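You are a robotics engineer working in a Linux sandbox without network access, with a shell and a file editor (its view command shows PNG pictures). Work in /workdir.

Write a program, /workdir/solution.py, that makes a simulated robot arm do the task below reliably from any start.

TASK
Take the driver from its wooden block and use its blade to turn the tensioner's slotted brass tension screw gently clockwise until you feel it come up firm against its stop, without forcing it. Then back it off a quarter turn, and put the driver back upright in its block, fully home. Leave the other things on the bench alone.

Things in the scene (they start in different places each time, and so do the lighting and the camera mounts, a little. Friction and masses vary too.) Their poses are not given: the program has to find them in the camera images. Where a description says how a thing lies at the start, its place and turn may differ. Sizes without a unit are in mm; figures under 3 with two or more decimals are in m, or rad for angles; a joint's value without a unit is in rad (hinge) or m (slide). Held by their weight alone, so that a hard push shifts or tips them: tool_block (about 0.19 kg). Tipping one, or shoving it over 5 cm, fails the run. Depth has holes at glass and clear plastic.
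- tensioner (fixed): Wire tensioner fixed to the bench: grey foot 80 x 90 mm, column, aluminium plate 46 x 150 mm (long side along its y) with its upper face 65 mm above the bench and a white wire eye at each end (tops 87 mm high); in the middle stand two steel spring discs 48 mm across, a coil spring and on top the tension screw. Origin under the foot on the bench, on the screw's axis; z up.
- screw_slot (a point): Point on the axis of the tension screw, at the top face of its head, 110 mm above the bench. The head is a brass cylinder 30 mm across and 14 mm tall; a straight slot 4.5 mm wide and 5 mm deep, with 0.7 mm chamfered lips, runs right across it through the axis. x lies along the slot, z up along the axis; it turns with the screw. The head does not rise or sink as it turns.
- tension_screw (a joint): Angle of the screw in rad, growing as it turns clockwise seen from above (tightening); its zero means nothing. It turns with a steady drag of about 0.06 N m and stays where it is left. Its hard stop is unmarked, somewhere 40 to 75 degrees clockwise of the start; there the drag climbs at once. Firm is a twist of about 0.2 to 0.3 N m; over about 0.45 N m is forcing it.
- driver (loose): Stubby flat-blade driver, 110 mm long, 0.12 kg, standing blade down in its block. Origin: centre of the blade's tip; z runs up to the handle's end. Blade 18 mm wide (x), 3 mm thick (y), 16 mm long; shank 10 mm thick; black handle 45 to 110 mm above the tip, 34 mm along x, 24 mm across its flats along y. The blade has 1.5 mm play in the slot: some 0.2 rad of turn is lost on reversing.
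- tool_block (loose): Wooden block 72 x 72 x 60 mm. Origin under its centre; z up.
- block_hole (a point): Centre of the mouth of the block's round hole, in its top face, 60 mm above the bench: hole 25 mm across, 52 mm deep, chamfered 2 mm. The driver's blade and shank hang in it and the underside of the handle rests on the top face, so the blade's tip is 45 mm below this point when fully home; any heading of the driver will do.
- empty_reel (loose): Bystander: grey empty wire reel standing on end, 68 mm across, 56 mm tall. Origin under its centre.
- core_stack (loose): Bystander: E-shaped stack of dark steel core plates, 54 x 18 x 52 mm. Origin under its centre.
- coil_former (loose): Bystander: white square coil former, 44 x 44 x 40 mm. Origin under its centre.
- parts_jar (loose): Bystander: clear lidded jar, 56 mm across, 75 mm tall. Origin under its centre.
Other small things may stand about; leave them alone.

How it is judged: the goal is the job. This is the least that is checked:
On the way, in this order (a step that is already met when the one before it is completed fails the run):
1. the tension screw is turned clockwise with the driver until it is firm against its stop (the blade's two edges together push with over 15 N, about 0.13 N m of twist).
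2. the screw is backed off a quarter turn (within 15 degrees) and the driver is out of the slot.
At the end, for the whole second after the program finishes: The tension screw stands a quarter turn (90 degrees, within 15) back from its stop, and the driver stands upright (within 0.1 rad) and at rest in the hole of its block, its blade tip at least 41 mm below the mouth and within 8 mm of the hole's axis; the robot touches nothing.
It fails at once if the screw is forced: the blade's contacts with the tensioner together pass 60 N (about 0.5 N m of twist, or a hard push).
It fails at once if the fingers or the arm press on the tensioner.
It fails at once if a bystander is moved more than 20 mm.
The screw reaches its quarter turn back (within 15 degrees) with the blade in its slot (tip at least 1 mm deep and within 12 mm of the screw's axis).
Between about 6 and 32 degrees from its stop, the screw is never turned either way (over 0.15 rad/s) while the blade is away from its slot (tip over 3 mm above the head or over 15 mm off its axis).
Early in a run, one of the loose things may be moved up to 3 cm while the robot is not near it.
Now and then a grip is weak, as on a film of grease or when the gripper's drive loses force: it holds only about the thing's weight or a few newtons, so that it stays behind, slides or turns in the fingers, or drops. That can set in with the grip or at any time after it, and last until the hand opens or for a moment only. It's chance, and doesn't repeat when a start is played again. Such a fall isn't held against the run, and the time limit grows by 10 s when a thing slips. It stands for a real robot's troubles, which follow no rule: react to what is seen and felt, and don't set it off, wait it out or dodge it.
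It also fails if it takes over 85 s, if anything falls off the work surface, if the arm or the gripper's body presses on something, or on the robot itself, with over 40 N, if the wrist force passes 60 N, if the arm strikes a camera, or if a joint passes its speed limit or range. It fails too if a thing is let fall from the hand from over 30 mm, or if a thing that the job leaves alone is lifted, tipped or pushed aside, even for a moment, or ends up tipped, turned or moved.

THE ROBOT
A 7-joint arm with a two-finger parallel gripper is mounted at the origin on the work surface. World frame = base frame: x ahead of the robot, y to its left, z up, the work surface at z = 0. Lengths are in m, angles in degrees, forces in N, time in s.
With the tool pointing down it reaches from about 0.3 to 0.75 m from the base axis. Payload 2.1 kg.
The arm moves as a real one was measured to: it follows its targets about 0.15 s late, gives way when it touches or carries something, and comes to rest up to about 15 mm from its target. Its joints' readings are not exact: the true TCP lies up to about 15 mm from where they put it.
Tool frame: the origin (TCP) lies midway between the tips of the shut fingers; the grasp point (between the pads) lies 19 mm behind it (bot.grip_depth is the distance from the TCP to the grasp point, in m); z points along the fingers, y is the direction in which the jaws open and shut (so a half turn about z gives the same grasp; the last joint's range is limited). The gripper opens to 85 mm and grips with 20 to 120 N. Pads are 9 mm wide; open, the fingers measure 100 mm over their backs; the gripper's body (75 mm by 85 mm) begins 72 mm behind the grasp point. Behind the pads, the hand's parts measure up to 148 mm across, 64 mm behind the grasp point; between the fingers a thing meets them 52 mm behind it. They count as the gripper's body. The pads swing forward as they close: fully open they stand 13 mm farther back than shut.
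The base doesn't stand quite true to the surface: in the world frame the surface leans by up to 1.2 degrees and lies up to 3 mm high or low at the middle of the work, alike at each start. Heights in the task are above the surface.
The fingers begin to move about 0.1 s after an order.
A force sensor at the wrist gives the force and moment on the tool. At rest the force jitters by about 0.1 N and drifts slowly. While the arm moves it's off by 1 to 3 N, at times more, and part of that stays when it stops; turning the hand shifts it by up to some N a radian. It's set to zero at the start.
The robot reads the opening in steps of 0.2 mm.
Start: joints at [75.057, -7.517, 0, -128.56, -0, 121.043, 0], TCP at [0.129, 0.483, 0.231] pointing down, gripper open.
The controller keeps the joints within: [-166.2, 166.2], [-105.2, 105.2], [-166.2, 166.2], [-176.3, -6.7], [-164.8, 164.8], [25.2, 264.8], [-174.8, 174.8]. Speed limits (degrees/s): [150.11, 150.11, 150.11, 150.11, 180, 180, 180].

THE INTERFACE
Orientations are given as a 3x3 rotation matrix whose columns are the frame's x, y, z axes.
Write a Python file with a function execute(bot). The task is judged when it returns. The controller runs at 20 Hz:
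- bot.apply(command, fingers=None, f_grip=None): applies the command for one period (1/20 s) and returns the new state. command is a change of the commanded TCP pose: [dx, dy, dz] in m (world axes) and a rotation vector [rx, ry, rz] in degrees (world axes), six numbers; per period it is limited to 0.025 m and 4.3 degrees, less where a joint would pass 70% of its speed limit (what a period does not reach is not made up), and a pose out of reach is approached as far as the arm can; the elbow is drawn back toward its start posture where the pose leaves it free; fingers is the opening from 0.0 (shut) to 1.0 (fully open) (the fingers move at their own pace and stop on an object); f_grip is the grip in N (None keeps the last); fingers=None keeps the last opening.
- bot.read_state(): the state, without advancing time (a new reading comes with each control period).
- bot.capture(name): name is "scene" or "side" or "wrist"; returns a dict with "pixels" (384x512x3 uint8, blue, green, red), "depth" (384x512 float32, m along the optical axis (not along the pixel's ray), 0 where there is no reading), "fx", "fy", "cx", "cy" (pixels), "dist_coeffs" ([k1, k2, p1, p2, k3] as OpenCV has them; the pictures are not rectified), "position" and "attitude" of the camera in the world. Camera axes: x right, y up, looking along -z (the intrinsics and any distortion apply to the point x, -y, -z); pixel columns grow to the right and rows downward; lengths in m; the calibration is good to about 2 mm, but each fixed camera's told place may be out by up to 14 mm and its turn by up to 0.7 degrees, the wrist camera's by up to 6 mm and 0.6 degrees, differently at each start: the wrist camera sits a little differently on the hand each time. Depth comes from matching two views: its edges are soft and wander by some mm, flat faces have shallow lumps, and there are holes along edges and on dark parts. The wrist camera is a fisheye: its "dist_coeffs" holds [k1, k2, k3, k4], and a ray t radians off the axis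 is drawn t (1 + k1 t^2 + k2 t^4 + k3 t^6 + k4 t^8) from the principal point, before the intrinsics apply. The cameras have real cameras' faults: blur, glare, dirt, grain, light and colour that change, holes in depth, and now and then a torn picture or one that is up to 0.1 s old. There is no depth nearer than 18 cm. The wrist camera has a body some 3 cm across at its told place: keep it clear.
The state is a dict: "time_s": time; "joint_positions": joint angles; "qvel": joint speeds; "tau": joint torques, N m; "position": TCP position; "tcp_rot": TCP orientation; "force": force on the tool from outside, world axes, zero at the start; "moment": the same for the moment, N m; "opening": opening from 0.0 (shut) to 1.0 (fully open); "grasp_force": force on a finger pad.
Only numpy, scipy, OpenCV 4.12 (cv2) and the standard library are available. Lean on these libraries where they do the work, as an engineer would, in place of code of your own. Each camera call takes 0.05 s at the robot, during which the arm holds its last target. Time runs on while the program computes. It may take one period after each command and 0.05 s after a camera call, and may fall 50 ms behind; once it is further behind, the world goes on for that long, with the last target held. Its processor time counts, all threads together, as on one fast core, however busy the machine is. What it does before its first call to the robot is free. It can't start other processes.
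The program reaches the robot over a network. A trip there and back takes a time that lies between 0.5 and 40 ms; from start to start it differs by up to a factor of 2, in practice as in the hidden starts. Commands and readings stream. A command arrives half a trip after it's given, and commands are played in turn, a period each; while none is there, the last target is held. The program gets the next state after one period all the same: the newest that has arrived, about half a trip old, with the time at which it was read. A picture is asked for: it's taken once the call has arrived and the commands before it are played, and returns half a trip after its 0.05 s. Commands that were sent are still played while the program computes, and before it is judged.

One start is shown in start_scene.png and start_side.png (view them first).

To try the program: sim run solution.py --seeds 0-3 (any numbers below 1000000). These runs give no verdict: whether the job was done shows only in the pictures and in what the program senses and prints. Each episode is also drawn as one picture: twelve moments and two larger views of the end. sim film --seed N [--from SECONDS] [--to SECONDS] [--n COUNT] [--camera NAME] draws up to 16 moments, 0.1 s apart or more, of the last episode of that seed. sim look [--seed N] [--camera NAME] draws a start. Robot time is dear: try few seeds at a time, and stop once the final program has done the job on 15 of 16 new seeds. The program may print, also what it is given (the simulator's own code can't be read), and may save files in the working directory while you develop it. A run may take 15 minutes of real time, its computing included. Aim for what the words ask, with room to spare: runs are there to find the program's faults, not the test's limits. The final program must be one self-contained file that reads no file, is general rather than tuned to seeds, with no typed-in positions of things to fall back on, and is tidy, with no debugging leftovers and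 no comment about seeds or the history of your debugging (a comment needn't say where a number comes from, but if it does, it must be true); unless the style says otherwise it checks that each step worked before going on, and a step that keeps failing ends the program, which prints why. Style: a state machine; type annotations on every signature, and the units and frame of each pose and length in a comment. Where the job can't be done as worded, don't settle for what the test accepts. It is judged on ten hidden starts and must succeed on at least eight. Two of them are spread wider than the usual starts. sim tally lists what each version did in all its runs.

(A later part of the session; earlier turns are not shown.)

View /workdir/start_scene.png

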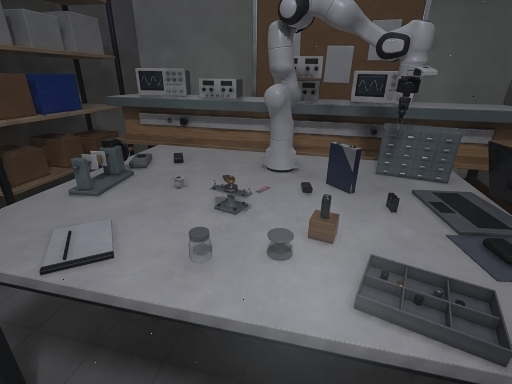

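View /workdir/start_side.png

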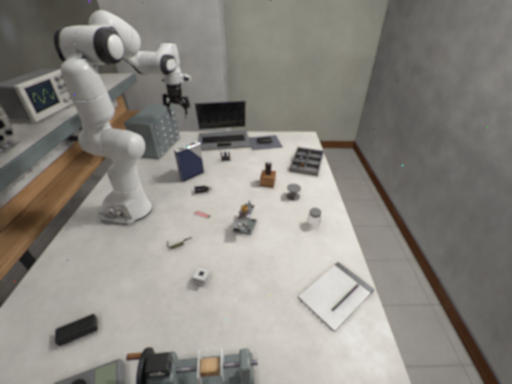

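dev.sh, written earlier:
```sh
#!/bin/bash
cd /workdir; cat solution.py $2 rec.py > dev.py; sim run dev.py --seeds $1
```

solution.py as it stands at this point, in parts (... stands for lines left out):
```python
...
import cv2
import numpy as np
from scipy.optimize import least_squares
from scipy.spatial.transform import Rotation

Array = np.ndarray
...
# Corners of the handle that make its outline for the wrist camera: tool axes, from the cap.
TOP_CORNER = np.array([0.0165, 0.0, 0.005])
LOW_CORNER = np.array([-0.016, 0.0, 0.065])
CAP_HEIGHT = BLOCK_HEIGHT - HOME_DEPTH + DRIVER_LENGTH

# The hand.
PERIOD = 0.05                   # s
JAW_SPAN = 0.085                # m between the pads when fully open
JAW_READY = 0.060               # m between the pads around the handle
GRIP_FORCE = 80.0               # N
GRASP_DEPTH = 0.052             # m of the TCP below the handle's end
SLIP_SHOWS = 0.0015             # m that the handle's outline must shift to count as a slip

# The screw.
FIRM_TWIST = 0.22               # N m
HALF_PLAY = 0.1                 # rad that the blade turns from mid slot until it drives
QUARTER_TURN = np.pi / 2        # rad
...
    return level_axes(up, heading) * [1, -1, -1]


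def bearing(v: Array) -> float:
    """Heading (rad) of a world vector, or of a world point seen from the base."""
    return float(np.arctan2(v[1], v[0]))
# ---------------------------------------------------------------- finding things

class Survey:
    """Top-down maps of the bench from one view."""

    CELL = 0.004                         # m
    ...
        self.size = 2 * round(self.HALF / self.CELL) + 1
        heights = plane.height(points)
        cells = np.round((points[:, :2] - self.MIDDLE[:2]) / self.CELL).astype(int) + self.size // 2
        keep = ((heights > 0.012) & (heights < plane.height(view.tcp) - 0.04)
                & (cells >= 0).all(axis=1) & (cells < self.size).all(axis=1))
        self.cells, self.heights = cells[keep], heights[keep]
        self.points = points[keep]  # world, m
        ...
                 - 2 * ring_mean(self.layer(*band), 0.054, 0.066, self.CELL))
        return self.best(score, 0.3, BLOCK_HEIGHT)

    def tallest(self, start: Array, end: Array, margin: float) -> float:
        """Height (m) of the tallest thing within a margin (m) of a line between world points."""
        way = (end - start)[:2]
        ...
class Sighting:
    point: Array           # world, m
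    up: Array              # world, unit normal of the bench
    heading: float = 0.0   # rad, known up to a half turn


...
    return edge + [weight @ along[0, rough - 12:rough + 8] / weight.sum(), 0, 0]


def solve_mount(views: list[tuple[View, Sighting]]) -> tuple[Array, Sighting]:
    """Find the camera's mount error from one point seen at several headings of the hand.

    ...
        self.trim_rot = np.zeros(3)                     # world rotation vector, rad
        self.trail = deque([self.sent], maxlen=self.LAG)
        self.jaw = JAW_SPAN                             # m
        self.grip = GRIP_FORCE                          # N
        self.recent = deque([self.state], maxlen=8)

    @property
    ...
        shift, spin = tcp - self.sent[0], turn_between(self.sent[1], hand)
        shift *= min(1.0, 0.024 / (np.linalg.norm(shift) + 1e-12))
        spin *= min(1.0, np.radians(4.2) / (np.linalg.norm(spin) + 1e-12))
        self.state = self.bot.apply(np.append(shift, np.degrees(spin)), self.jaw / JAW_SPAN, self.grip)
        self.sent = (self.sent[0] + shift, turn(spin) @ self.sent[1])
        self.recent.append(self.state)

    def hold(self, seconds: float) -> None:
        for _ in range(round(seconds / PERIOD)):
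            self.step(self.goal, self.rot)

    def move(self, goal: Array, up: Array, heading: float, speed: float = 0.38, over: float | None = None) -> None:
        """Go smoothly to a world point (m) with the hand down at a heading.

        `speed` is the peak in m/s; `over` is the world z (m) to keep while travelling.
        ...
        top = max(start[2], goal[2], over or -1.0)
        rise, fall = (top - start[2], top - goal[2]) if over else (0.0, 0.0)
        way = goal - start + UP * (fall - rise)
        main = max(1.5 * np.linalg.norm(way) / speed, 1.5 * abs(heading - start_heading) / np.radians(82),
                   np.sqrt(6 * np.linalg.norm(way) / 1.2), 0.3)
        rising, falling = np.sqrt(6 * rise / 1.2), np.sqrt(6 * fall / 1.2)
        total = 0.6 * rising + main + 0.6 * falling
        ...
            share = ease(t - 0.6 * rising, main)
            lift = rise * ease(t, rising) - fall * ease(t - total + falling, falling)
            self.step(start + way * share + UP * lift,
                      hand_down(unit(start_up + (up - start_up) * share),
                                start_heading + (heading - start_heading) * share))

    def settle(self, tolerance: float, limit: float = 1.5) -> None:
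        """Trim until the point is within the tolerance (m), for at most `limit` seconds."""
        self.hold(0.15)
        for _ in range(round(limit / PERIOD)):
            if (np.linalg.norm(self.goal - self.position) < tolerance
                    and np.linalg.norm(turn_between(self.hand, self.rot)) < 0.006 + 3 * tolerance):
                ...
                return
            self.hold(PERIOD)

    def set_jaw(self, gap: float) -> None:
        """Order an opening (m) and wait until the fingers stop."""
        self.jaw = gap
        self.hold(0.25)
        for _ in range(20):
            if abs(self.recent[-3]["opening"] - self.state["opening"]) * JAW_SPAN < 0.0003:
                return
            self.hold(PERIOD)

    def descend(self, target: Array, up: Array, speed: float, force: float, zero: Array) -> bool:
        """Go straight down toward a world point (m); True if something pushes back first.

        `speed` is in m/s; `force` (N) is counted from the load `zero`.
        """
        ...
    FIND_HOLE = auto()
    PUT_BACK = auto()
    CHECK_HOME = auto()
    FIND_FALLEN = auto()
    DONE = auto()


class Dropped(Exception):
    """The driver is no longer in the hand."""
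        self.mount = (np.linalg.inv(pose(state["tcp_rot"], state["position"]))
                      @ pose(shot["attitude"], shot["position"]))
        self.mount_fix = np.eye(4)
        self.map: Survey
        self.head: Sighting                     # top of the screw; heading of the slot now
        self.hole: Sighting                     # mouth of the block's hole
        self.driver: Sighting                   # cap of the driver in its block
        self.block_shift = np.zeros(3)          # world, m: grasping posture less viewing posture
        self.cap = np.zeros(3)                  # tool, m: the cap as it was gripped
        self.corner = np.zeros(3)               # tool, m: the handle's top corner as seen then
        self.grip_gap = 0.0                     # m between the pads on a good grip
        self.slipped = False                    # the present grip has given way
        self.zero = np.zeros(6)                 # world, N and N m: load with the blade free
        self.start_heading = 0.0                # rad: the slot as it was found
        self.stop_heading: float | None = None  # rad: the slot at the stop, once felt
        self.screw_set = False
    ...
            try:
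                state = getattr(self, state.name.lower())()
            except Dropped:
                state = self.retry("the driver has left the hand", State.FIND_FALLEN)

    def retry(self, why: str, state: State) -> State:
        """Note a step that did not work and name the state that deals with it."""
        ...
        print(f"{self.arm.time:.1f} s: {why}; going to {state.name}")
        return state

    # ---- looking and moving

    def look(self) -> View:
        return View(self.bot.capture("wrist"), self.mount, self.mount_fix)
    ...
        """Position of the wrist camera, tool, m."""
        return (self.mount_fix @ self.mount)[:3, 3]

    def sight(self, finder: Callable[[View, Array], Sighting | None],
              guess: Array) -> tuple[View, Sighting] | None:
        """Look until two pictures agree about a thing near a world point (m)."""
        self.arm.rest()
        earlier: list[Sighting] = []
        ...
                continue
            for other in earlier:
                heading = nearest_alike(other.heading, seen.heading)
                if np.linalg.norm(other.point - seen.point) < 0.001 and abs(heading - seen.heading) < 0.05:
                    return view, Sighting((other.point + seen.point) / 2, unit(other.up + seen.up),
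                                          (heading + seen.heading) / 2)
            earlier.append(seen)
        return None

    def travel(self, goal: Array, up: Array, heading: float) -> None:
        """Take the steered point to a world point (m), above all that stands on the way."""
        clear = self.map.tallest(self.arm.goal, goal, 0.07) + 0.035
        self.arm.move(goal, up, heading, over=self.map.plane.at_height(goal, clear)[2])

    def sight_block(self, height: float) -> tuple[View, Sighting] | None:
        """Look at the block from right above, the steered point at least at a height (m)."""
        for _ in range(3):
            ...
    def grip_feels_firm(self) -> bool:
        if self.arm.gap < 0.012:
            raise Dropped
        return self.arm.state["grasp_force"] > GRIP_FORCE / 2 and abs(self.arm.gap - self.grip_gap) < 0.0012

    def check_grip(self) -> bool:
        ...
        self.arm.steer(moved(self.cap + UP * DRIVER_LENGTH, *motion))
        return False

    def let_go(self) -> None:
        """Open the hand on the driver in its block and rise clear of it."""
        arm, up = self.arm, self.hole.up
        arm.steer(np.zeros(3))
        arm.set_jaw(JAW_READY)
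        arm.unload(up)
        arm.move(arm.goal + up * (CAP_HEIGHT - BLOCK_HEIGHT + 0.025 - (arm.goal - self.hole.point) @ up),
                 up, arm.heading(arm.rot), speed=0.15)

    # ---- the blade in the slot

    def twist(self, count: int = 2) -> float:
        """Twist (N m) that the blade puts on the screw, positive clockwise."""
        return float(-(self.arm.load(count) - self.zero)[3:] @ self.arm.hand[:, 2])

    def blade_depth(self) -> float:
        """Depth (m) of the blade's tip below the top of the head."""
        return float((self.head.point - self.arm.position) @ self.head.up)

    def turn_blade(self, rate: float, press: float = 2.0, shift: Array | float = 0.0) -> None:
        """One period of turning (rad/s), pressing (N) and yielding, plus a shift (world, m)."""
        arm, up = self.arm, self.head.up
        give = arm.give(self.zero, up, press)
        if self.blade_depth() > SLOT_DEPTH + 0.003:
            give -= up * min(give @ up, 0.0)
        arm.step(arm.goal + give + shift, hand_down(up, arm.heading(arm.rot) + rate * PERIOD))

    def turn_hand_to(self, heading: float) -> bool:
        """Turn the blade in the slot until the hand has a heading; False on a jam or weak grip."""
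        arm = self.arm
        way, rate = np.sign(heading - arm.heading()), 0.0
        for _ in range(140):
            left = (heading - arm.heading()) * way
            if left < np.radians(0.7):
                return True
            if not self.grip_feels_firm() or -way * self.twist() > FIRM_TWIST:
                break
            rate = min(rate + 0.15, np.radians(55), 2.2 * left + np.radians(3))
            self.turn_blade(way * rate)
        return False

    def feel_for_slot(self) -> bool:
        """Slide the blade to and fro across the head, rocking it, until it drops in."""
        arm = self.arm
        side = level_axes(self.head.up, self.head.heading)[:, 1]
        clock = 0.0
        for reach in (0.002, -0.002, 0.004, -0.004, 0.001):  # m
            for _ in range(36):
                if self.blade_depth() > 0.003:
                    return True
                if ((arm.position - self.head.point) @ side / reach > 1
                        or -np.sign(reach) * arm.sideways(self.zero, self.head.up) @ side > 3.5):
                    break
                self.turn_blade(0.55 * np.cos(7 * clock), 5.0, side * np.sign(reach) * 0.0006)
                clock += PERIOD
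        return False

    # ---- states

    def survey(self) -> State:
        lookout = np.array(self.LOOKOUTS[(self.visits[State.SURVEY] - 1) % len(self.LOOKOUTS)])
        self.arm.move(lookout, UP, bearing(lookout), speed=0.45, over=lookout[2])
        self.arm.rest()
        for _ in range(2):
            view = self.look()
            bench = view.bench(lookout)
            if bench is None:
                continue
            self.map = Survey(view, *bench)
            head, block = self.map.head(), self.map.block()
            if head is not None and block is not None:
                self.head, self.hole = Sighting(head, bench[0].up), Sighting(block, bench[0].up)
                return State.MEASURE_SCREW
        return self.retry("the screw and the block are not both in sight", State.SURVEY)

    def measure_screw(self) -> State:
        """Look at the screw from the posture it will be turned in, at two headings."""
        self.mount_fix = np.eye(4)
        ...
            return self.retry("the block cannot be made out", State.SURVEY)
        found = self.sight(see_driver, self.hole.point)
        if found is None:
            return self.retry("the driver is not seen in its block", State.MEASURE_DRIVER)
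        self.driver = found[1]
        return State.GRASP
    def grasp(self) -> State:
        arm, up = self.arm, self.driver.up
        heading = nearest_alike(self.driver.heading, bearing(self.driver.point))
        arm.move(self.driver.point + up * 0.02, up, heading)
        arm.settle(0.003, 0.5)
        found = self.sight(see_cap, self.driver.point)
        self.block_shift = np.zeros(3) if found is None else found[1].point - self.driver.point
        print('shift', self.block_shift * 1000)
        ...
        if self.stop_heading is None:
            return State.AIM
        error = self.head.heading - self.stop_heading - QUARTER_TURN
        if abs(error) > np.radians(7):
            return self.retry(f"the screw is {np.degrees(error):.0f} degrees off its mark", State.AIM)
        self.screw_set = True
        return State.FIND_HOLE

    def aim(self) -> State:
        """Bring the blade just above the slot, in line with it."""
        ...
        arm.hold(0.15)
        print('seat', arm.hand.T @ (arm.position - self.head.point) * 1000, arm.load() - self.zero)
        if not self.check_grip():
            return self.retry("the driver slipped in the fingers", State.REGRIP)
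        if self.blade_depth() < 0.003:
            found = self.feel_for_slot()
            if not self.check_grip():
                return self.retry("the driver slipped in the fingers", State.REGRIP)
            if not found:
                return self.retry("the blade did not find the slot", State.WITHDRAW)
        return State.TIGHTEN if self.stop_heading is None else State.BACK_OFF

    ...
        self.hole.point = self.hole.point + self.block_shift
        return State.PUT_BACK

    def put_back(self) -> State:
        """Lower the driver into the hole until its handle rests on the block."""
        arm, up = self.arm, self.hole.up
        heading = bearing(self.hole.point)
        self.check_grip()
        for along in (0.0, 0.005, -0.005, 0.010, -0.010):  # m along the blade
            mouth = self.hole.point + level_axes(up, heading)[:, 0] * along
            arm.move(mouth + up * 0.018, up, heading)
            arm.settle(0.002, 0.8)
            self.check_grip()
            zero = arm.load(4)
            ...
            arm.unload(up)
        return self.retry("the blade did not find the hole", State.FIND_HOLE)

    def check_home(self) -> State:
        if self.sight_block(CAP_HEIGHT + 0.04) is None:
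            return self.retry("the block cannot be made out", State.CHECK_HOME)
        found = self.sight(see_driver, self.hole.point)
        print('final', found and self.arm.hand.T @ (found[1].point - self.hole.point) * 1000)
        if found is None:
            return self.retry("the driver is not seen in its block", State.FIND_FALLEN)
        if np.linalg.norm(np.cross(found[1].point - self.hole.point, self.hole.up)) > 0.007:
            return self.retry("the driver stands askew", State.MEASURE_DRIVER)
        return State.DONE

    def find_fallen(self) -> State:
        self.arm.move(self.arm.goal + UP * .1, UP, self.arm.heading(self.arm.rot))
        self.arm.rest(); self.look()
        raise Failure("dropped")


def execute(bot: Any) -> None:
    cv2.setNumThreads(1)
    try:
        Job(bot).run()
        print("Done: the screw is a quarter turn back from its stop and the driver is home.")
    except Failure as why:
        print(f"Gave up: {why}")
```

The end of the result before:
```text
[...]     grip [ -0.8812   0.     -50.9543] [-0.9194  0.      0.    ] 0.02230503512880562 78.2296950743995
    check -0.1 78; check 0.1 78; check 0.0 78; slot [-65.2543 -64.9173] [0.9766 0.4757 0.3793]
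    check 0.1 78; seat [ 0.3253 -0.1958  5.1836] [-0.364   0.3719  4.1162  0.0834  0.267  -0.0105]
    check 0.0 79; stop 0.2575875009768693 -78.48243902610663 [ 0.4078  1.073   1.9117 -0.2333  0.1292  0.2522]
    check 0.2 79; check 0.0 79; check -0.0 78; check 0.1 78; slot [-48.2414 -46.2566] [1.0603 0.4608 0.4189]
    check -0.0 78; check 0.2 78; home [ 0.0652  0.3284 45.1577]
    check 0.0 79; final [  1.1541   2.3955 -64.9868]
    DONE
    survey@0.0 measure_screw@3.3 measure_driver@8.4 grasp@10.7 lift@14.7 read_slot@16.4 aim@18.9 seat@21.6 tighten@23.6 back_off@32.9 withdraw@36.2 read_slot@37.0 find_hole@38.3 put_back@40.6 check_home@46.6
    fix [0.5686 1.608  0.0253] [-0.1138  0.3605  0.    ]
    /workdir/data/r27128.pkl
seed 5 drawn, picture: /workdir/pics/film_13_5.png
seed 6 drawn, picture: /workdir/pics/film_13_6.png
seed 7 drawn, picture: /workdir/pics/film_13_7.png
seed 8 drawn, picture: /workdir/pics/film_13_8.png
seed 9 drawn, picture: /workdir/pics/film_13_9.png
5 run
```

```bash
cd /workdir; cat > inj1.py <<'E'

def _drop(self):
    arm=self.arm; mid=self.hole.point+(self.head.point-self.hole.point)*.55; mid[2]=self.hole.point[2]+.085
    self.travel(mid,UP,arm.heading(arm.rot)); arm.steer(np.zeros(3)); arm.set_jaw(JAW_SPAN)
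    g=arm.goal.copy(); g[2]=.3; g[0]+=.06; arm.move(g,UP,bearing(g),over=.3); arm.rest(); self.look(); self.look()
    g[2]=.16; arm.move(g,UP,bearing(g)); arm.rest(); self.look(); self.look()
    return State.DONE
Job.read_slot=_drop
E
./dev.sh 5-7 inj1.py | grep -v -e grip -e shift -e fix
```

View /workdir/pics/film_13_7.png

```text
seed 5: ran (26.22 s, 0.56 s of it while the program computed)
  peaks (forces smoothed over 0.04 s; joint_speed as a share of its limit): {'wrist_N': 4.19, 'joint_speed': 0.44}
  printed:
    check -0.0 79; check -0.0 79; DONE
    survey@0.0 measure_screw@3.2 measure_driver@8.4 grasp@12.2 lift@17.2 read_slot@19.0
    /workdir/data/r71144.pkl
seed 6: ran (25.1 s, 0.22 s of it while the program computed)
  peaks (forces smoothed over 0.04 s; joint_speed as a share of its limit): {'wrist_N': 4.08, 'joint_speed': 0.44}
  printed:
    check -0.1 79; check 0.0 79; DONE
    survey@0.0 measure_screw@3.2 measure_driver@8.2 grasp@11.4 lift@15.7 read_slot@17.4
    /workdir/data/r70635.pkl
seed 7: ran (32.36 s, 0.19 s of it while the program computed)
  peaks (forces smoothed over 0.04 s; joint_speed as a share of its limit): {'wrist_N': 4.25, 'joint_speed': 0.44}
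  printed:
    check 0.0 35; SLIP 15.9833 [-0.  0.] False
    17.8 s: the driver slipped in the fingers; going to MEASURE_DRIVER
    check -0.0 78; check 0.1 78; DONE
    survey@0.0 measure_screw@3.3 measure_driver@8.4 grasp@11.4 lift@15.4 measure_driver@17.8 grasp@19.5 lift@24.0 read_slot@25.6
    /workdir/data/r51551.pkl
seed 5 drawn, picture: /workdir/pics/film_16_5.png
seed 6 drawn, picture: /workdir/pics/film_16_6.png
seed 7 drawn, picture: /workdir/pics/film_16_7.png
3 run
```

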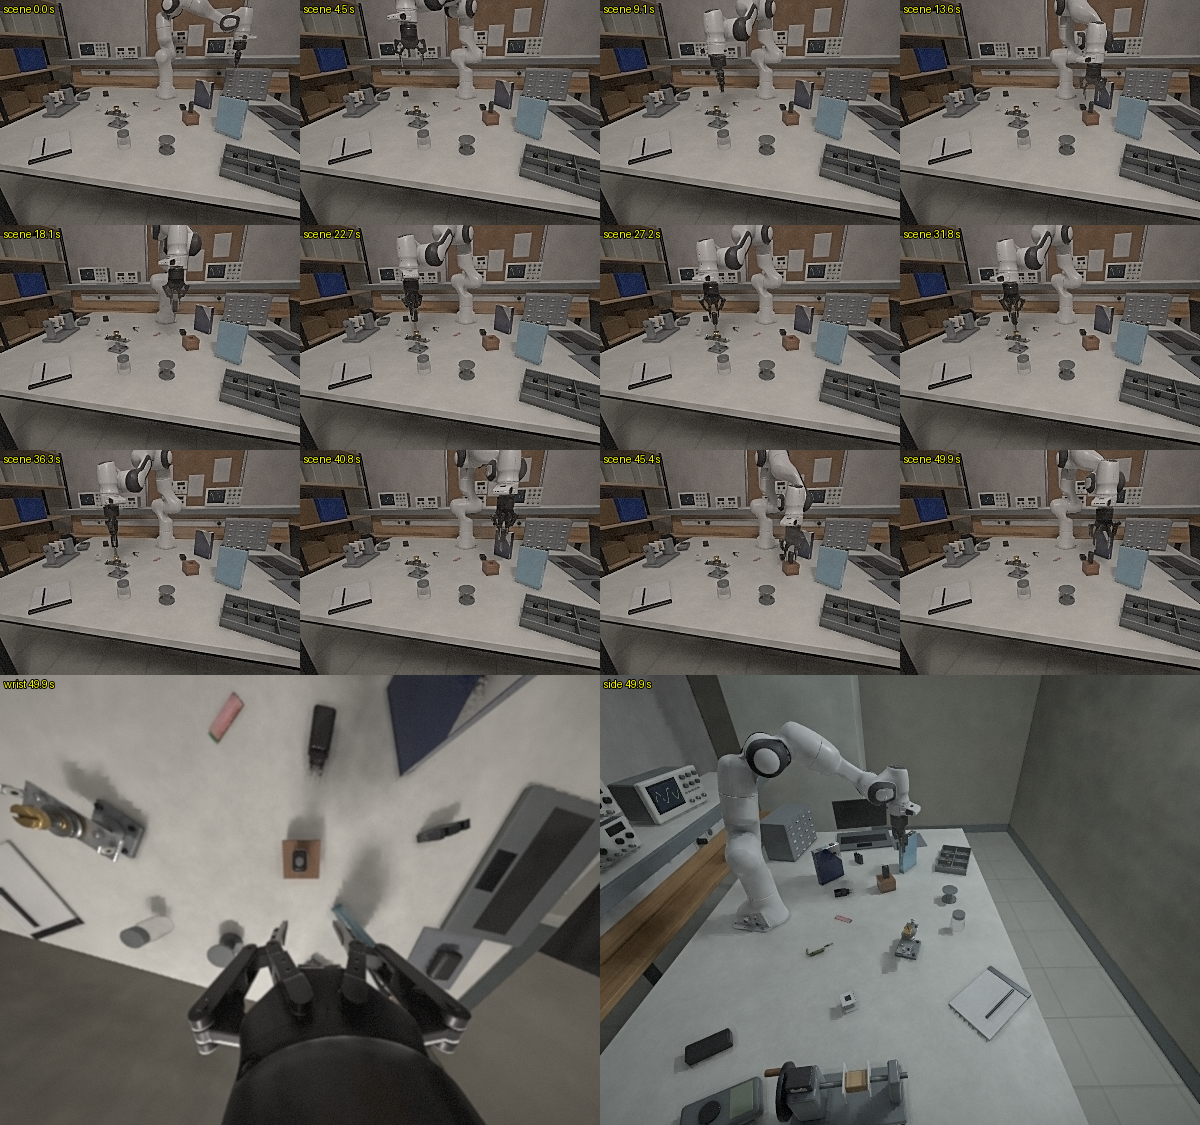

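```bash
cd /workdir; python3 - <<'E'
import pickle,numpy as np,cv2
caps,log=pickle.load(open('data/r51551.pkl','rb'))
print([(round(s['time_s'],2),round(s['grasp_force'],1),round(s['opening']*85,1)) for s in log if 15<s['time_s']<17])
rows=[]
for f in('71144','70635','51551'):
    caps,log=pickle.load(open('data/r%s.pkl'%f,'rb'));T=[]
    for c in (caps[-3],caps[-1]):
        d=c['depth'].astype('f4');o=cv2.applyColorMap(np.clip((d-.15)/.4*255,0,255).astype('u1'),cv2.COLORMAP_TURBO);o[d==0]=0
        T+=[(255*(c['pixels']/255.)**.6).astype('u1'),o]
    rows.append(np.hstack(T))
cv2.imwrite('a.png',np.vstack(rows))
E
```

View /workdir/a.png

```text
[(15.02, 0.0, 56.5), (15.07, 0.0, 49.1), (15.12, 0.0, 41.6), (15.17, 0.0, 34.2), (15.22, 0.0, 26.8), (15.27, 78.3, 22.1), (15.32, 78.3, 22.1), (15.37, 78.3, 22.1), (15.48, 78.8, 22.1), (15.53, 46.0, 22.8), (15.58, 36.4, 23.0), (15.63, 35.2, 23.0), (15.68, 35.1, 23.0), (15.73, 35.1, 23.0), (15.78, 35.1, 23.0), (15.83, 35.1, 23.0), (15.88, 35.1, 23.0), (15.93, 35.1, 23.0), (15.98, 35.1, 23.0), (16.29, 35.1, 23.0), (16.34, 35.1, 23.0), (16.39, 35.1, 23.0), (16.44, 35.1, 23.0), (16.49, 35.1, 23.0), (16.54, 35.1, 23.0), (16.59, 35.1, 23.0), (16.64, 0.0, 26.8), (16.69, 0.0, 34.0), (16.74, 0.0, 41.4), (16.79, 0.0, 48.8), (16.84, 0.0, 56.3), (16.89, 0.0, 60.0), (16.94, 0.0, 60.0), (16.99, 0.0, 60.0)]
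```

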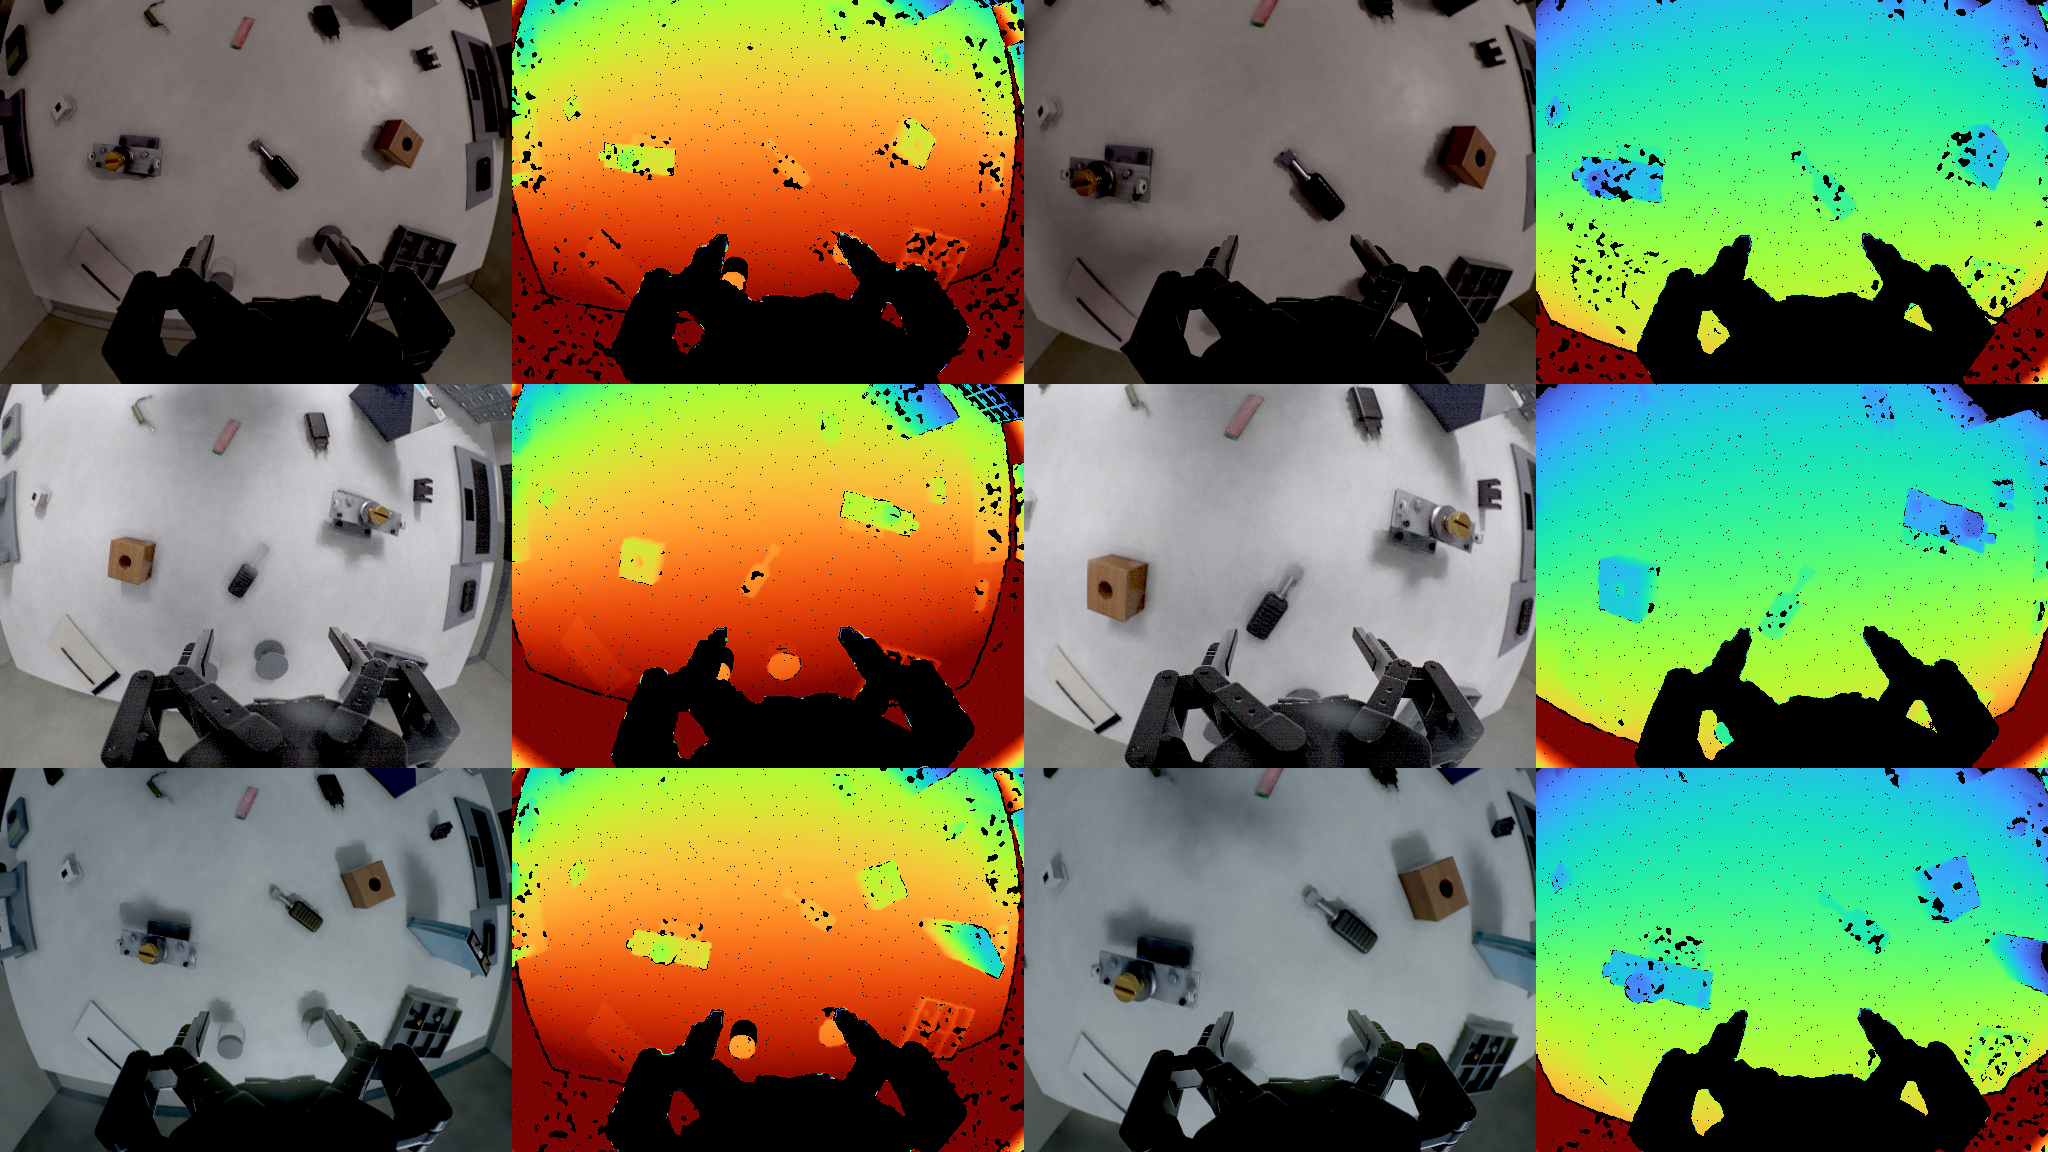

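```bash
cd /workdir; cp solution.py v_nominal.py; cat > e2.py <<'E'
exec(open('ed.py').read())
rep("""        keep = ((heights > 0.012) & (heights < plane.height(view.tcp) - 0.04)
""","""        keep = ((heights > 0.007) & (heights < plane.height(view.tcp) - 0.04)
                & (np.linalg.norm(points[:, :2], axis=1) > 0.2)
""")
rep('"""Top-down maps of the bench from one view."""','"""Top-down maps of what stands on the bench, from one view."""')
rep('''    def tallest(''','''    def newcomers(self, earlier: Survey) -> list[Array]:
        """World points (m) where something as high as a lying handle is that was not before."""
        before = ring_mean(earlier.layer(0.012, 1.0), 0, 0.008, self.CELL) > 0.1
        score = ring_mean(self.layer(0.016, 0.040) * ~before, 0, 0.025, self.CELL)
        found = []
        while len(found) < 3 and (point := self.best(score, 0.15, 0.0)) is not None:
            found.append(point)
            cv2.circle(score, cv2.minMaxLoc(score * self.in_reach)[3], round(0.06 / self.CELL), 0, -1)
        return found

    def forget(self, chosen: Array) -> None:
        """Drop the chosen points from the maps."""
        self.points, self.cells = self.points[~chosen], self.cells[~chosen]
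        self.heights, self.warm = self.heights[~chosen], self.warm[~chosen]

    def forget_block(self, hole: Array) -> None:
        """Drop the block, and the driver if it stands in it, around the hole (world, m)."""
        self.forget(np.linalg.norm(self.points[:, :2] - hole[:2], axis=1) < 0.056)

    def clearance(self, tcp: Array, hand: Array) -> float:
        """Least gap (m) between the hand at a world pose (m) and the things on the bench."""
        centres = tcp + HAND_BALLS[:, :3] @ hand.T
        level = np.linalg.norm(self.points[::3, None, :2] - centres[:, :2], axis=2)
        above = np.maximum(self.plane.height(centres) - self.heights[::3, None], 0)
        return float(np.min(np.hypot(level, above) - HAND_BALLS[:, 3], initial=1.0))

    def tallest(''')
rep("\n# The screw.","""# Balls that cover the open fingers, knuckles, body, camera and wrist: tool x, y, z and radius, m.
HAND_BALLS = np.array([[0, 0.034, -0.012, 0.008], [0, -0.034, -0.012, 0.008],
                       [0, 0.04, -0.04, 0.015], [0, -0.04, -0.04, 0.015],
                       [0, 0.05, -0.085, 0.028], [0, -0.05, -0.085, 0.028],
                       [0, 0, -0.12, 0.048], [0, 0, -0.17, 0.048], [-0.082, 0.016, -0.171, 0.03],
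                       [0, 0, -0.23, 0.065], [0, 0, -0.3, 0.09]])
SHOULDER = np.array([0.0, 0.0, 0.333])  # world, m

# The screw.""")
rep("def solve_mount(",'''def surface_gaps(local: Array, boxes: Array) -> Array:
    """Signed distance (m) of points to a solid of boxes; rows hold a centre and half sizes (m)."""
    excess = np.abs(local[:, None] - boxes[:, :3]) - boxes[:, 3:]
    return (np.linalg.norm(np.maximum(excess, 0), axis=2) + np.minimum(excess.max(axis=2), 0)).min(axis=1)


def fit_solid(points: Array, boxes: Array, origin: Array, up: Array, headings: Array) -> tuple[Sighting, Array]:
    """Slide and turn a solid of boxes on the bench until world points (m) lie on its surface.

    It starts at `origin` (world, m) with the best of the headings. Returns its pose and the
    points that fit, in its own frame (m).
    """
    axes = level_axes(up)

    def local(place: Array) -> Array:
        return (points - origin - axes[:, :2] @ place[:2]) @ level_axes(up, place[2])

    def gaps(place: Array) -> Array:
        return surface_gaps(local(place), boxes)

    place = min((np.array([0, 0, h]) for h in headings), key=lambda p: np.minimum(np.abs(gaps(p)), 0.01).sum())
    for scale in (0.005, 0.0015):  # m
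        place = least_squares(gaps, place, loss="cauchy", f_scale=scale, x_scale=[1, 1, 20], max_nfev=15).x
    return (Sighting(origin + axes[:, :2] @ place[:2], up, float(place[2])),
            local(place)[np.abs(gaps(place)) < 0.004])


def see_lying_driver(view: View, guess: Array) -> Sighting | None:
    """Middle of the handle of the driver lying on the bench, heading toward its tip."""
    bench = view.bench(guess)
    if bench is None:
        return None
    plane = bench[0]
    points = view.cloud()[0]
    points = points[np.linalg.norm(points[:, :2] - guess[:2], axis=1) < 0.095]
    points = points[(plane.height(points) > 0.009) & (plane.height(points) < 0.040)]
    on_handle = np.linalg.norm(points[:, :2] - guess[:2], axis=1) < 0.025
    if on_handle.sum() < 30:
        return None
    on_edge = np.percentile(plane.height(points[on_handle]), 80) > sum(HANDLE_HALF)
    boxes = DRIVER_BOXES[:, [0, 2, 1, 3, 5, 4]] if on_edge else DRIVER_BOXES
    found, fitting = fit_solid(points[::1 + len(points) // 700], boxes, plane.at_height(guess, boxes[0, 5]),
                               plane.up, np.radians(np.arange(0, 360, 10)))
    return found if len(fitting) > 40 and np.mean(fitting[:, 0] > 0.045) > 0.04 else None


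def see_block_aslant(view: View, guess: Array) -> Sighting | None:
    """The hole's mouth from the side, by the block's shape."""
    bench = view.bench(guess)
    if bench is None:
        return None
    plane = bench[0]
    points = view.cloud(2)[0]
    points = points[np.linalg.norm(points[:, :2] - guess[:2], axis=1) < 0.075]
    points = points[(plane.height(points) > 0.02) & (plane.height(points) < BLOCK_HEIGHT + 0.004)]
    if len(points) < 100:
        return None
    box = np.array([[0, 0, -BLOCK_HEIGHT / 2, BLOCK_HALF, BLOCK_HALF, BLOCK_HEIGHT / 2]])
    found, fitting = fit_solid(points, box, plane.at_height(guess, BLOCK_HEIGHT), plane.up,
                               np.radians(np.arange(0, 90, 10)))
    return Sighting(found.point, found.up) if len(fitting) > 0.6 * len(points) else None


def solve_mount(''')
rep("CAP_HEIGHT = BLOCK_HEIGHT - HOME_DEPTH + DRIVER_LENGTH\n","""CAP_HEIGHT = BLOCK_HEIGHT - HOME_DEPTH + DRIVER_LENGTH
# Handle, shank and blade of the driver lying on a flat: centre and half sizes, with the
# origin in the middle of the handle, x toward the tip and z up.
DRIVER_BOXES = np.array([[0, 0, 0, 0.0325, 0.017, 0.012],
                         [0.047, 0, 0, 0.0145, 0.005, 0.005],
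                         [0.0695, 0, 0, 0.008, 0.009, 0.0015]])
HANDLE_TO_TIP = DRIVER_BOXES[2, 0] + DRIVER_BOXES[2, 3]
""")
rep("# rad, known up to a half turn","# rad")
rep('''def sight(self, finder: Callable[[View, Array], Sighting | None],
              guess: Array) -> tuple[View, Sighting] | None:
        """Look until two pictures agree about a thing near a world point (m)."""''','''def sight(self, finder: Callable[[View, Array], Sighting | None], guess: Array,
              agree: float = 0.001) -> tuple[View, Sighting] | None:
        """Look until two pictures agree, within `agree` (m), about a thing near a world point (m)."""''')
rep("< 0.001 and abs(heading - seen.heading) < 0.05","< agree and abs(heading - seen.heading) < 0.05")
# arm
rep("""        main = max(1.5 * np.linalg.norm(way) / speed, 1.5 * abs(heading - start_heading) / np.radians(82),
""","""        swing = np.hypot(heading - start_heading, 1.5 * np.arccos(min(start_up @ up, 1.0)))
        main = max(1.5 * np.linalg.norm(way) / speed, 1.5 * swing / np.radians(82),
""")
rep("""                      hand_down(unit(start_up + (up - start_up) * share),
                                start_heading + (heading - start_heading) * share))
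""","""                      hand_down(unit(start_up + (up - start_up) * share),
                                start_heading + (heading - start_heading) * share))

    def shift(self, goal: Array, speed: float = 0.2) -> None:
        \"\"\"Go smoothly to a world point (m) without turning the hand; `speed` in m/s.\"\"\"
        self.move(goal, -self.rot[:, 2], self.heading(self.rot), speed)
""")
rep('''"""Go smoothly to a world point (m) with the hand down at a heading.''','''"""Go smoothly to a world point (m), the hand pointing against `up` at a heading.''')
rep("""        self.grip = GRIP_FORCE                          # N
""","""        self.holding = False
        self.weakened = False                           # the pads' force has sagged in this grip
""")
rep("""        self.state = self.bot.apply(np.append(shift, np.degrees(spin)), self.jaw / JAW_SPAN, self.grip)
""","""        self.state = self.bot.apply(np.append(shift, np.degrees(spin)), self.jaw / JAW_SPAN,
                                    FULL_GRIP if self.weakened else GRIP_FORCE)
        self.weakened |= self.holding and self.state["grasp_force"] < 0.75 * GRIP_FORCE
""")
rep("GRASP_DEPTH = 0.052 ","FULL_GRIP = 120.0               # N\nGRASP_DEPTH = 0.052 ")
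between("    def set_jaw(","    def descend(",'''    def set_jaw(self, gap: float) -> None:
        """Order an opening (m), 0 to grip, and wait until the fingers stop."""
        self.jaw, self.holding, self.weakened = gap, False, False
        self.hold(0.25)
        for _ in range(20):
            if abs(self.recent[-3]["opening"] - self.state["opening"]) * JAW_SPAN < 0.0003:
                break
            self.hold(PERIOD)
        self.holding = gap == 0.0
        self.hold(PERIOD)

''')
rep('return self.arm.state["grasp_force"] > GRIP_FORCE / 2 and abs(self.arm.gap - self.grip_gap) < 0.0012','return not self.arm.weakened and abs(self.arm.gap - self.grip_gap) < 0.0012')
rep("    FIND_FALLEN = auto()\n","    FIND_FALLEN = auto()\n    PICK_UP = auto()\n    STAND_UP = auto()\n")
rep("""                state = self.retry("the driver has left the hand", State.FIND_FALLEN)
""","""                over_hole = np.linalg.norm((self.arm.position - self.hole.point)[:2]) < 0.02
                self.arm.steer(np.zeros(3))
                self.arm.set_jaw(JAW_READY)
                state = self.retry("the driver has left the hand",
                                   self.at_block() if over_hole else State.FIND_FALLEN)
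""")
rep('''    # ---- looking and moving
''','''    def at_block(self) -> State:
        """The state to go on with once the driver stands in its block."""
        return State.CHECK_HOME if self.screw_set else State.MEASURE_DRIVER

    # ---- looking and moving
''')
between("    def travel(","    def sight_block",'''    def travel(self, goal: Array, up: Array, heading: float, margin: float = 0.07) -> None:
        """Take the steered point to a world point (m), above all within a margin (m) of the way."""
        block = BLOCK_HEIGHT if self.arm.holding else CAP_HEIGHT - 0.015
        clear = max(self.map.tallest(self.arm.goal, goal, margin), block) + 0.035
        self.arm.move(goal, up, heading, over=self.map.plane.at_height(goal, clear)[2])

    def look_out(self, attempt: int) -> Survey | None:
        """Map the bench from high up, from another place at each attempt."""
        lookout = np.array(self.LOOKOUTS[(attempt - 1) % len(self.LOOKOUTS)])
        self.arm.move(lookout, UP, bearing(lookout), speed=0.45, over=lookout[2])
        self.arm.rest()
        view = self.look()
        bench = view.bench(lookout)
        return None if bench is None else Survey(view, *bench)

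''')
between("    def let_go(","    # ---- the blade in the slot",'''    def let_go(self) -> None:
        """Open the hand on the driver in its block and rise clear of it."""
        arm, up = self.arm, self.hole.up
        arm.steer(np.zeros(3))
        arm.set_jaw(JAW_READY)
        arm.unload(up)
        arm.shift(Plane(self.hole.point, up).at_height(arm.goal, CAP_HEIGHT - BLOCK_HEIGHT + 0.025), 0.15)

    def lower_home(self, watch: Callable[[], bool]) -> bool:
        """Lower the blade into the hole, feeling around for it, and let go once the handle rests.

        `watch` checks the grip and keeps the steered point on the blade's tip.
        """
        arm, up = self.arm, self.hole.up
        axes = level_axes(up, arm.heading(arm.rot))[:, :2]
        for offset in ((0, 0), (5, 0), (-5, 0), (0, 4), (0, -4), (10, 0), (-10, 0)):  # mm, level tool axes
            mouth = self.hole.point + axes @ offset / 1000
            arm.shift(mouth + up * 0.018)
            arm.settle(0.002, 0.8)
            watch()
            zero = arm.load(4)
            if not (arm.descend(mouth - up * 0.008, up, 0.025, 4.0, zero)
                    or arm.descend(mouth - up * (HOME_DEPTH - 0.006), up, 0.05, 5.0, zero)):
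                arm.descend(mouth - up * (HOME_DEPTH + 0.007), up, 0.018, 3.0, zero)
            print('home', axes.T @ (arm.position - self.hole.point) * 1000, (self.hole.point - arm.position) @ up * 1000)
            watch()
            if (self.hole.point - arm.position) @ up > HOME_DEPTH - 0.02:
                self.let_go()
                return True
            arm.unload(up)
        return False

    def plan_righting(self) -> tuple[float, float] | None:
        """Choose how to stand the lying driver up: the hand pitches by a right angle in all.

        Returns the hand's pitch (rad) for picking it up and its heading over the block.
        """
        lying, hole = self.lying, self.hole

        def room(tcp: Array, hand: Array) -> float:
            """The hand's clearance (m) at a world pose; negative where the wrist cannot go."""
            reach = np.linalg.norm(tcp + hand @ HAND_BALLS[-1, :3] - SHOULDER)
            return min(self.map.clearance(tcp, hand), reach - 0.32, 0.76 - reach)

        plans = []
        for pitch in np.radians([45, 35, 55, 25, 15]):
            back = lying.heading + np.pi
            picking = room(lying.point, hand_down(leaned(lying.up, back, pitch), back))
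            for aside in np.radians([0, 30, -30, 60, -60, 90, -90, 120, -120]):
                heading = bearing(hole.point) + aside
                placing = room(hole.point + hole.up * (HANDLE_TO_TIP - HOME_DEPTH),
                               hand_down(leaned(hole.up, heading, pitch - np.pi / 2), heading))
                if min(picking, placing) > 0.025:
                    return pitch, heading
                plans.append((min(picking, 0.025) + min(placing, 0.025), min(picking, placing), pitch, heading))
        usable = [plan for plan in plans if plan[1] > 0.003]
        return max(usable, key=lambda plan: plan[0])[2:] if usable else None

''')
rep("def bearing(",'''def leaned(up: Array, heading: float, pitch: float) -> Array:
    """The world direction `up` leaned by a pitch (rad) toward a heading."""
    return level_axes(up, heading) @ [np.sin(pitch), 0.0, np.cos(pitch)]


def bearing(''')
between("    def survey(self)","    def measure_screw(",'''    def survey(self) -> State:
        found = self.look_out(self.visits[State.SURVEY])
        head, block = (None, None) if found is None else (found.head(), found.block())
        if head is None or block is None:
            return self.retry("the screw and the block are not both in sight", State.SURVEY)
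        self.map = self.first_map = found
        self.map.forget_block(block)
        self.head, self.hole = Sighting(head, found.plane.up), Sighting(block, found.plane.up)
        return State.MEASURE_SCREW if self.start_heading is None else self.at_block()

''')
rep("        self.map: Survey\n","        self.map: Survey                        # what stands on the bench now\n        self.first_map: Survey                  # the same before the driver was moved\n")
rep("        self.block_shift = np.zeros(3)  ","        self.lying: Sighting                    # handle of the fallen driver, heading to its tip\n        self.righting = (0.0, 0.0)              # rad: see plan_righting\n        self.block_shift = np.zeros(3)  ")
rep("self.start_heading = 0.0                # rad","self.start_heading: float | None = None  # rad")
rep('''return self.retry("the driver is not seen in its block", State.MEASURE_DRIVER)''','''return self.retry("the driver is not seen in its block", State.FIND_FALLEN)''')
rep("        arm.move(self.driver.point + up * 0.02, up, heading)\n","        self.travel(self.driver.point + up * 0.02, up, heading, 0.05)\n")
rep("""        if abs(error) > np.radians(7):
            return self.retry(f"the screw is {np.degrees(error):.0f} degrees off its mark", State.AIM)
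        self.screw_set = True
        return State.FIND_HOLE
""","""        self.screw_set = abs(error) < np.radians(7)
        if not self.screw_set:
            return self.retry(f"the screw is {np.degrees(error):.0f} degrees off its mark", State.AIM)
        if self.slipped:
            return self.retry("the grip is not fit for carrying", State.AIM)
        return State.FIND_HOLE
""")
rep("""State.REGRIP)
        return State.WITHDRAW
""","""State.REGRIP)
        self.screw_set = True
        return State.WITHDRAW
""")
between("    def put_back(","    def check_home(",'''    def put_back(self) -> State:
        up = self.hole.up
        self.check_grip()
        self.travel(self.hole.point + up * 0.03, up, self.arm.heading(self.arm.rot), 0.03)
        if not self.lower_home(self.check_grip):
            return self.retry("the blade did not find the hole", State.FIND_HOLE)
        return State.CHECK_HOME

''')
rep("found and self.arm.hand.T @ (found[1].point - self.hole.point) * 1000","found and level_axes(self.hole.up).T @ (found[1].point - self.hole.point) * 1000")
between("    def find_fallen(","def execute(",'''    def find_fallen(self) -> State:
        """Look over the bench for the driver, then closely from above."""
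        found = self.look_out(self.visits[State.FIND_FALLEN])
        block = None if found is None else found.block()
        if block is None:
            return self.retry("the block is not in sight", State.FIND_FALLEN)
        self.hole = Sighting(block, found.plane.up)
        if found.tallest(block, block, 0.025) > CAP_HEIGHT - 0.01:
            return self.at_block()
        self.map, view = found, self.look()
        for guess in found.newcomers(self.first_map):
            lying = see_lying_driver(view, guess)
            if lying is not None:
                break
        else:
            return self.retry("the fallen driver is not in sight", State.FIND_FALLEN)
        local = (found.points - lying.point) @ level_axes(lying.up, lying.heading)
        found.forget((np.abs(local[:, 0] - 0.0225) < 0.065) & (np.abs(local[:, 1]) < 0.025) & (found.heights < 0.04))
        self.lying = lying
        plan = self.plan_righting()
        print('lying', lying, plan and np.degrees(plan))
        if plan is None:
            raise Failure("the driver lies where the hand has no room to stand it up")
        self.righting = plan
        return State.PICK_UP

    def pick_up(self) -> State:
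        """Take the lying driver across its handle, the hand pitched toward the tip."""
        arm, up, pitch = self.arm, self.lying.up, self.righting[0]
        arm.jaw = JAW_READY + 0.005
        for height in (0.06, 0.03):  # m
            heading = nearest_alike(self.lying.heading + np.pi, bearing(self.lying.point), 2 * np.pi)
            lean = leaned(up, heading, pitch)
            goal = self.lying.point - lean * 0.012 / np.cos(pitch)
            if height > 0.03:
                self.travel(goal + up * height, lean, heading, 0.25)
                found = self.sight(see_lying_driver, self.lying.point, 0.003)
                if found is None:
                    return self.retry("the fallen driver cannot be made out", State.FIND_FALLEN)
                self.lying = found[1]
            else:
                arm.move(goal + up * height, lean, heading)
        arm.settle(0.002, 0.8)
        if np.linalg.norm(turn_between(arm.hand, arm.rot)) > 0.15:
            raise Failure("the wrist cannot turn far enough to take the fallen driver")
        touched = arm.descend(goal - up * 0.014, up, 0.03, 4.0, arm.load(4))
        print('bench', touched, (arm.position - goal) * 1000, self.lying, arm.state['joint_positions'])
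        arm.unload(up)
        arm.rise(0.004, up, 0.02)
        arm.set_jaw(0.0)
        self.grip_gap = arm.gap
        print('gap', arm.gap, (arm.position - goal) * 1000)
        if not 0.019 < arm.gap < 0.038:
            arm.set_jaw(JAW_READY)
            return self.retry("the fallen driver was missed", State.FIND_FALLEN)
        tip = self.lying.point + level_axes(up, self.lying.heading)[:, 0] * HANDLE_TO_TIP  # world, m
        arm.steer(arm.hand.T @ (tip - arm.state["position"]) * [1, 0, 1])
        arm.rise(0.015, up, 0.05)
        if not self.grip_feels_firm():
            arm.descend(arm.goal - up * 0.015, up, 0.04, 4.0, arm.load(4))
            raise Dropped
        return State.STAND_UP

    def stand_up(self) -> State:
        """Pitch the driver upright over the block and lower it into the hole."""
        pitch, heading = self.righting
        lean = leaned(self.hole.up, heading, pitch - np.pi / 2)
        self.travel(self.hole.point + self.hole.up * 0.04, lean, heading, 0.25)
        self.grip_feels_firm()
        found = self.sight(see_block_aslant, self.hole.point, 0.002)
        print('aslant', found and (found[1].point - self.hole.point) * 1000, self.arm.state['joint_positions'])
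        if found is None:
            return self.retry("the block cannot be made out", State.STAND_UP)
        self.hole = found[1]
        self.arm.move(self.arm.goal, leaned(self.hole.up, heading, pitch - np.pi / 2), heading)
        if not self.lower_home(self.grip_feels_firm):
            return self.retry("the blade did not find the hole", State.STAND_UP)
        self.map.forget_block(self.hole.point)
        return self.at_block()


''')
rep('''        def room(tcp: Array, hand: Array) -> float:
            """The hand's clearance (m) at a world pose; negative where the wrist cannot go."""
            reach = np.linalg.norm(tcp + hand @ HAND_BALLS[-1, :3] - SHOULDER)
            return min(self.map.clearance(tcp, hand), reach - 0.32, 0.76 - reach)
''','''        def room(tcp: Array, hand: Array, balls: Array) -> float:
            """Clearance (m) of the hand at a world pose; negative where the wrist cannot go."""
            reach = np.linalg.norm(tcp + hand @ balls[-1, :3] - SHOULDER)
            return min(self.map.clearance(tcp + balls[:, :3] @ hand.T, balls[:, 3]), reach - 0.32, 0.76 - reach)
''')
rep("hand_down(leaned(lying.up, back, pitch), back))","hand_down(leaned(lying.up, back, pitch), back), HAND_BALLS)")
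rep("pitch - np.pi / 2), heading))\n","pitch - np.pi / 2), heading), HAND_BALLS[4:])\n")
between("    def clearance(","    def tallest(",'''    def clearance(self, centres: Array, radii: Array) -> float:
        """Least gap (m) between balls (world, m) and the things on the bench."""
        level = cdist(self.points[::4, :2], centres[:, :2])
        above = np.maximum(self.plane.height(centres) - self.heights[::4, None], 0)
        return float(np.min(np.hypot(level, above) - radii, initial=1.0))

''')
rep("from scipy.spatial.transform","from scipy.spatial.distance import cdist\nfrom scipy.spatial.transform")
save()
E
python3 e2.py; cat > t4.py <<'E'
from solution import *
import pickle,sys,time
np.set_printoptions(precision=4,suppress=True,linewidth=170)
for f in('71144','70635','51551'):
    caps,log=pickle.load(open('data/r%s.pkl'%f,'rb'))
    V=lambda c:View(c,c['mount'],c['fix'])
    S=lambda v:Survey(v,*v.bench(np.array([.6,0,0])))
    m0=S(V(caps[0]));m0.forget_block(m0.block());v=V(caps[-3]);m=S(v);t=time.time();G=m.newcomers(m0);print(G,m.block(),len(m.points))
    for g in G:
        for c in caps[-4:]:
            t=time.time();r=see_lying_driver(V(c),g);print('  ',r and (r.point,np.degrees(r.heading)),'%.2f'%(time.time()-t))
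    for c in caps[-4:]:print(see_block_aslant(V(c),m.block()))
    for c in caps[:1]:print('decoys',[see_lying_driver(V(c),g) for g in m0.newcomers(type('X',(),{'layer':lambda s,a,b:np.zeros((m0.size,)*2,'f4')})())])
E
OMP_NUM_THREADS=1 python3 t4.py
```

```text
[array([0.6   , 0.024 , 0.0028]), array([ 0.068 , -0.54  ,  0.0071]), array([ 0.552 ,  0.252 , -0.0023])] [0.552  0.28   0.0571] 11367
   (array([0.6019, 0.0252, 0.0148]), np.float64(218.32097115865636)) 0.07
   (array([0.6042, 0.0256, 0.0148]), np.float64(217.24428750361997)) 0.08
   (array([0.6018, 0.0288, 0.0143]), np.float64(217.68208633828397)) 0.08
   (array([0.6016, 0.0295, 0.0143]), np.float64(218.0928485101961)) 0.08
   None 0.04
   None 0.06
   None 0.06
   None 0.03
   None 0.06
   None 0.07
   None 0.10
   None 0.11
Sighting(point=array([0.5468, 0.2775, 0.0571]), up=array([-0.0132,  0.0196,  0.9997]), heading=0.0)
Sighting(point=array([0.5469, 0.2774, 0.0571]), up=array([-0.013 ,  0.0196,  0.9997]), heading=0.0)
Sighting(point=array([0.545 , 0.2799, 0.0569]), up=array([-0.0132,  0.0185,  0.9997]), heading=0.0)
Sighting(point=array([0.5453, 0.2799, 0.0569]), up=array([-0.0131,  0.0186,  0.9997]), heading=0.0)
decoys [None, None, None]
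[array([0.604 , 0.008 , 0.0106]), array([ 0.068 , -0.548 ,  0.0131]), array([ 0.544 , -0.204 ,  0.0135])] [ 0.556  -0.2     0.0736] 13730
   (array([0.5958, 0.0106, 0.0224]), np.float64(150.63860236907954)) 0.06
   (array([0.5959, 0.0101, 0.0224]), np.float64(150.35305821125448)) 0.09
   (array([0.5957, 0.0137, 0.022 ]), np.float64(150.79245825300083)) 0.08
   (array([0.5959, 0.0134, 0.022 ]), np.float64(149.98302815660145)) 0.08
   None 0.05
   None 0.05
   None 0.03
   None 0.03
   None 0.07
   None 0.07
   None 0.08
   None 0.07
Sighting(point=array([ 0.5543, -0.2052,  0.0737]), up=array([-0.0139,  0.0177,  0.9997]), heading=0.0)
Sighting(point=array([ 0.5538, -0.2055,  0.0737]), up=array([-0.014 ,  0.0178,  0.9997]), heading=0.0)
Sighting(point=array([ 0.5543, -0.2023,  0.0729]), up=array([-0.014 ,  0.0159,  0.9998]), heading=0.0)
Sighting(point=array([ 0.5545, -0.2021,  0.0729]), up=array([-0.014 ,  0.0161,  0.9998]), heading=0.0)
decoys [None, None, None]
[array([0.552, 0.056, 0.004]), array([ 0.072, -0.548,  0.01 ]), array([0.524 , 0.184 , 0.0011])] [0.496  0.188  0.0606] 15569
   (array([0.5537, 0.0602, 0.0159]), np.float64(229.02708536359145)) 0.07
   (array([0.5533, 0.0602, 0.0159]), np.float64(231.36463291814772)) 0.07
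   (array([0.5524, 0.064 , 0.016 ]), np.float64(230.27955081225696)) 0.09
   (array([0.5528, 0.0636, 0.016 ]), np.float64(229.44599147440866)) 0.10
   None 0.07
   None 0.08
   None 0.06
   None 0.08
   None 0.10
   None 0.11
   None 0.09
   None 0.09
Sighting(point=array([0.4928, 0.1856, 0.0607]), up=array([-0.0125,  0.0201,  0.9997]), heading=0.0)
Sighting(point=array([0.4929, 0.1858, 0.0606]), up=array([-0.0124,  0.0203,  0.9997]), heading=0.0)
Sighting(point=array([0.4908, 0.1885, 0.0609]), up=array([-0.0127,  0.0185,  0.9997]), heading=0.0)
Sighting(point=array([0.4912, 0.1886, 0.061 ]), up=array([-0.0128,  0.0183,  0.9998]), heading=0.0)
decoys [None, None, Sighting(point=array([0.8093, 0.319 , 0.0223]), up=array([-0.0201,  0.0139,  0.9997]), heading=1.8752967406770003)]
```

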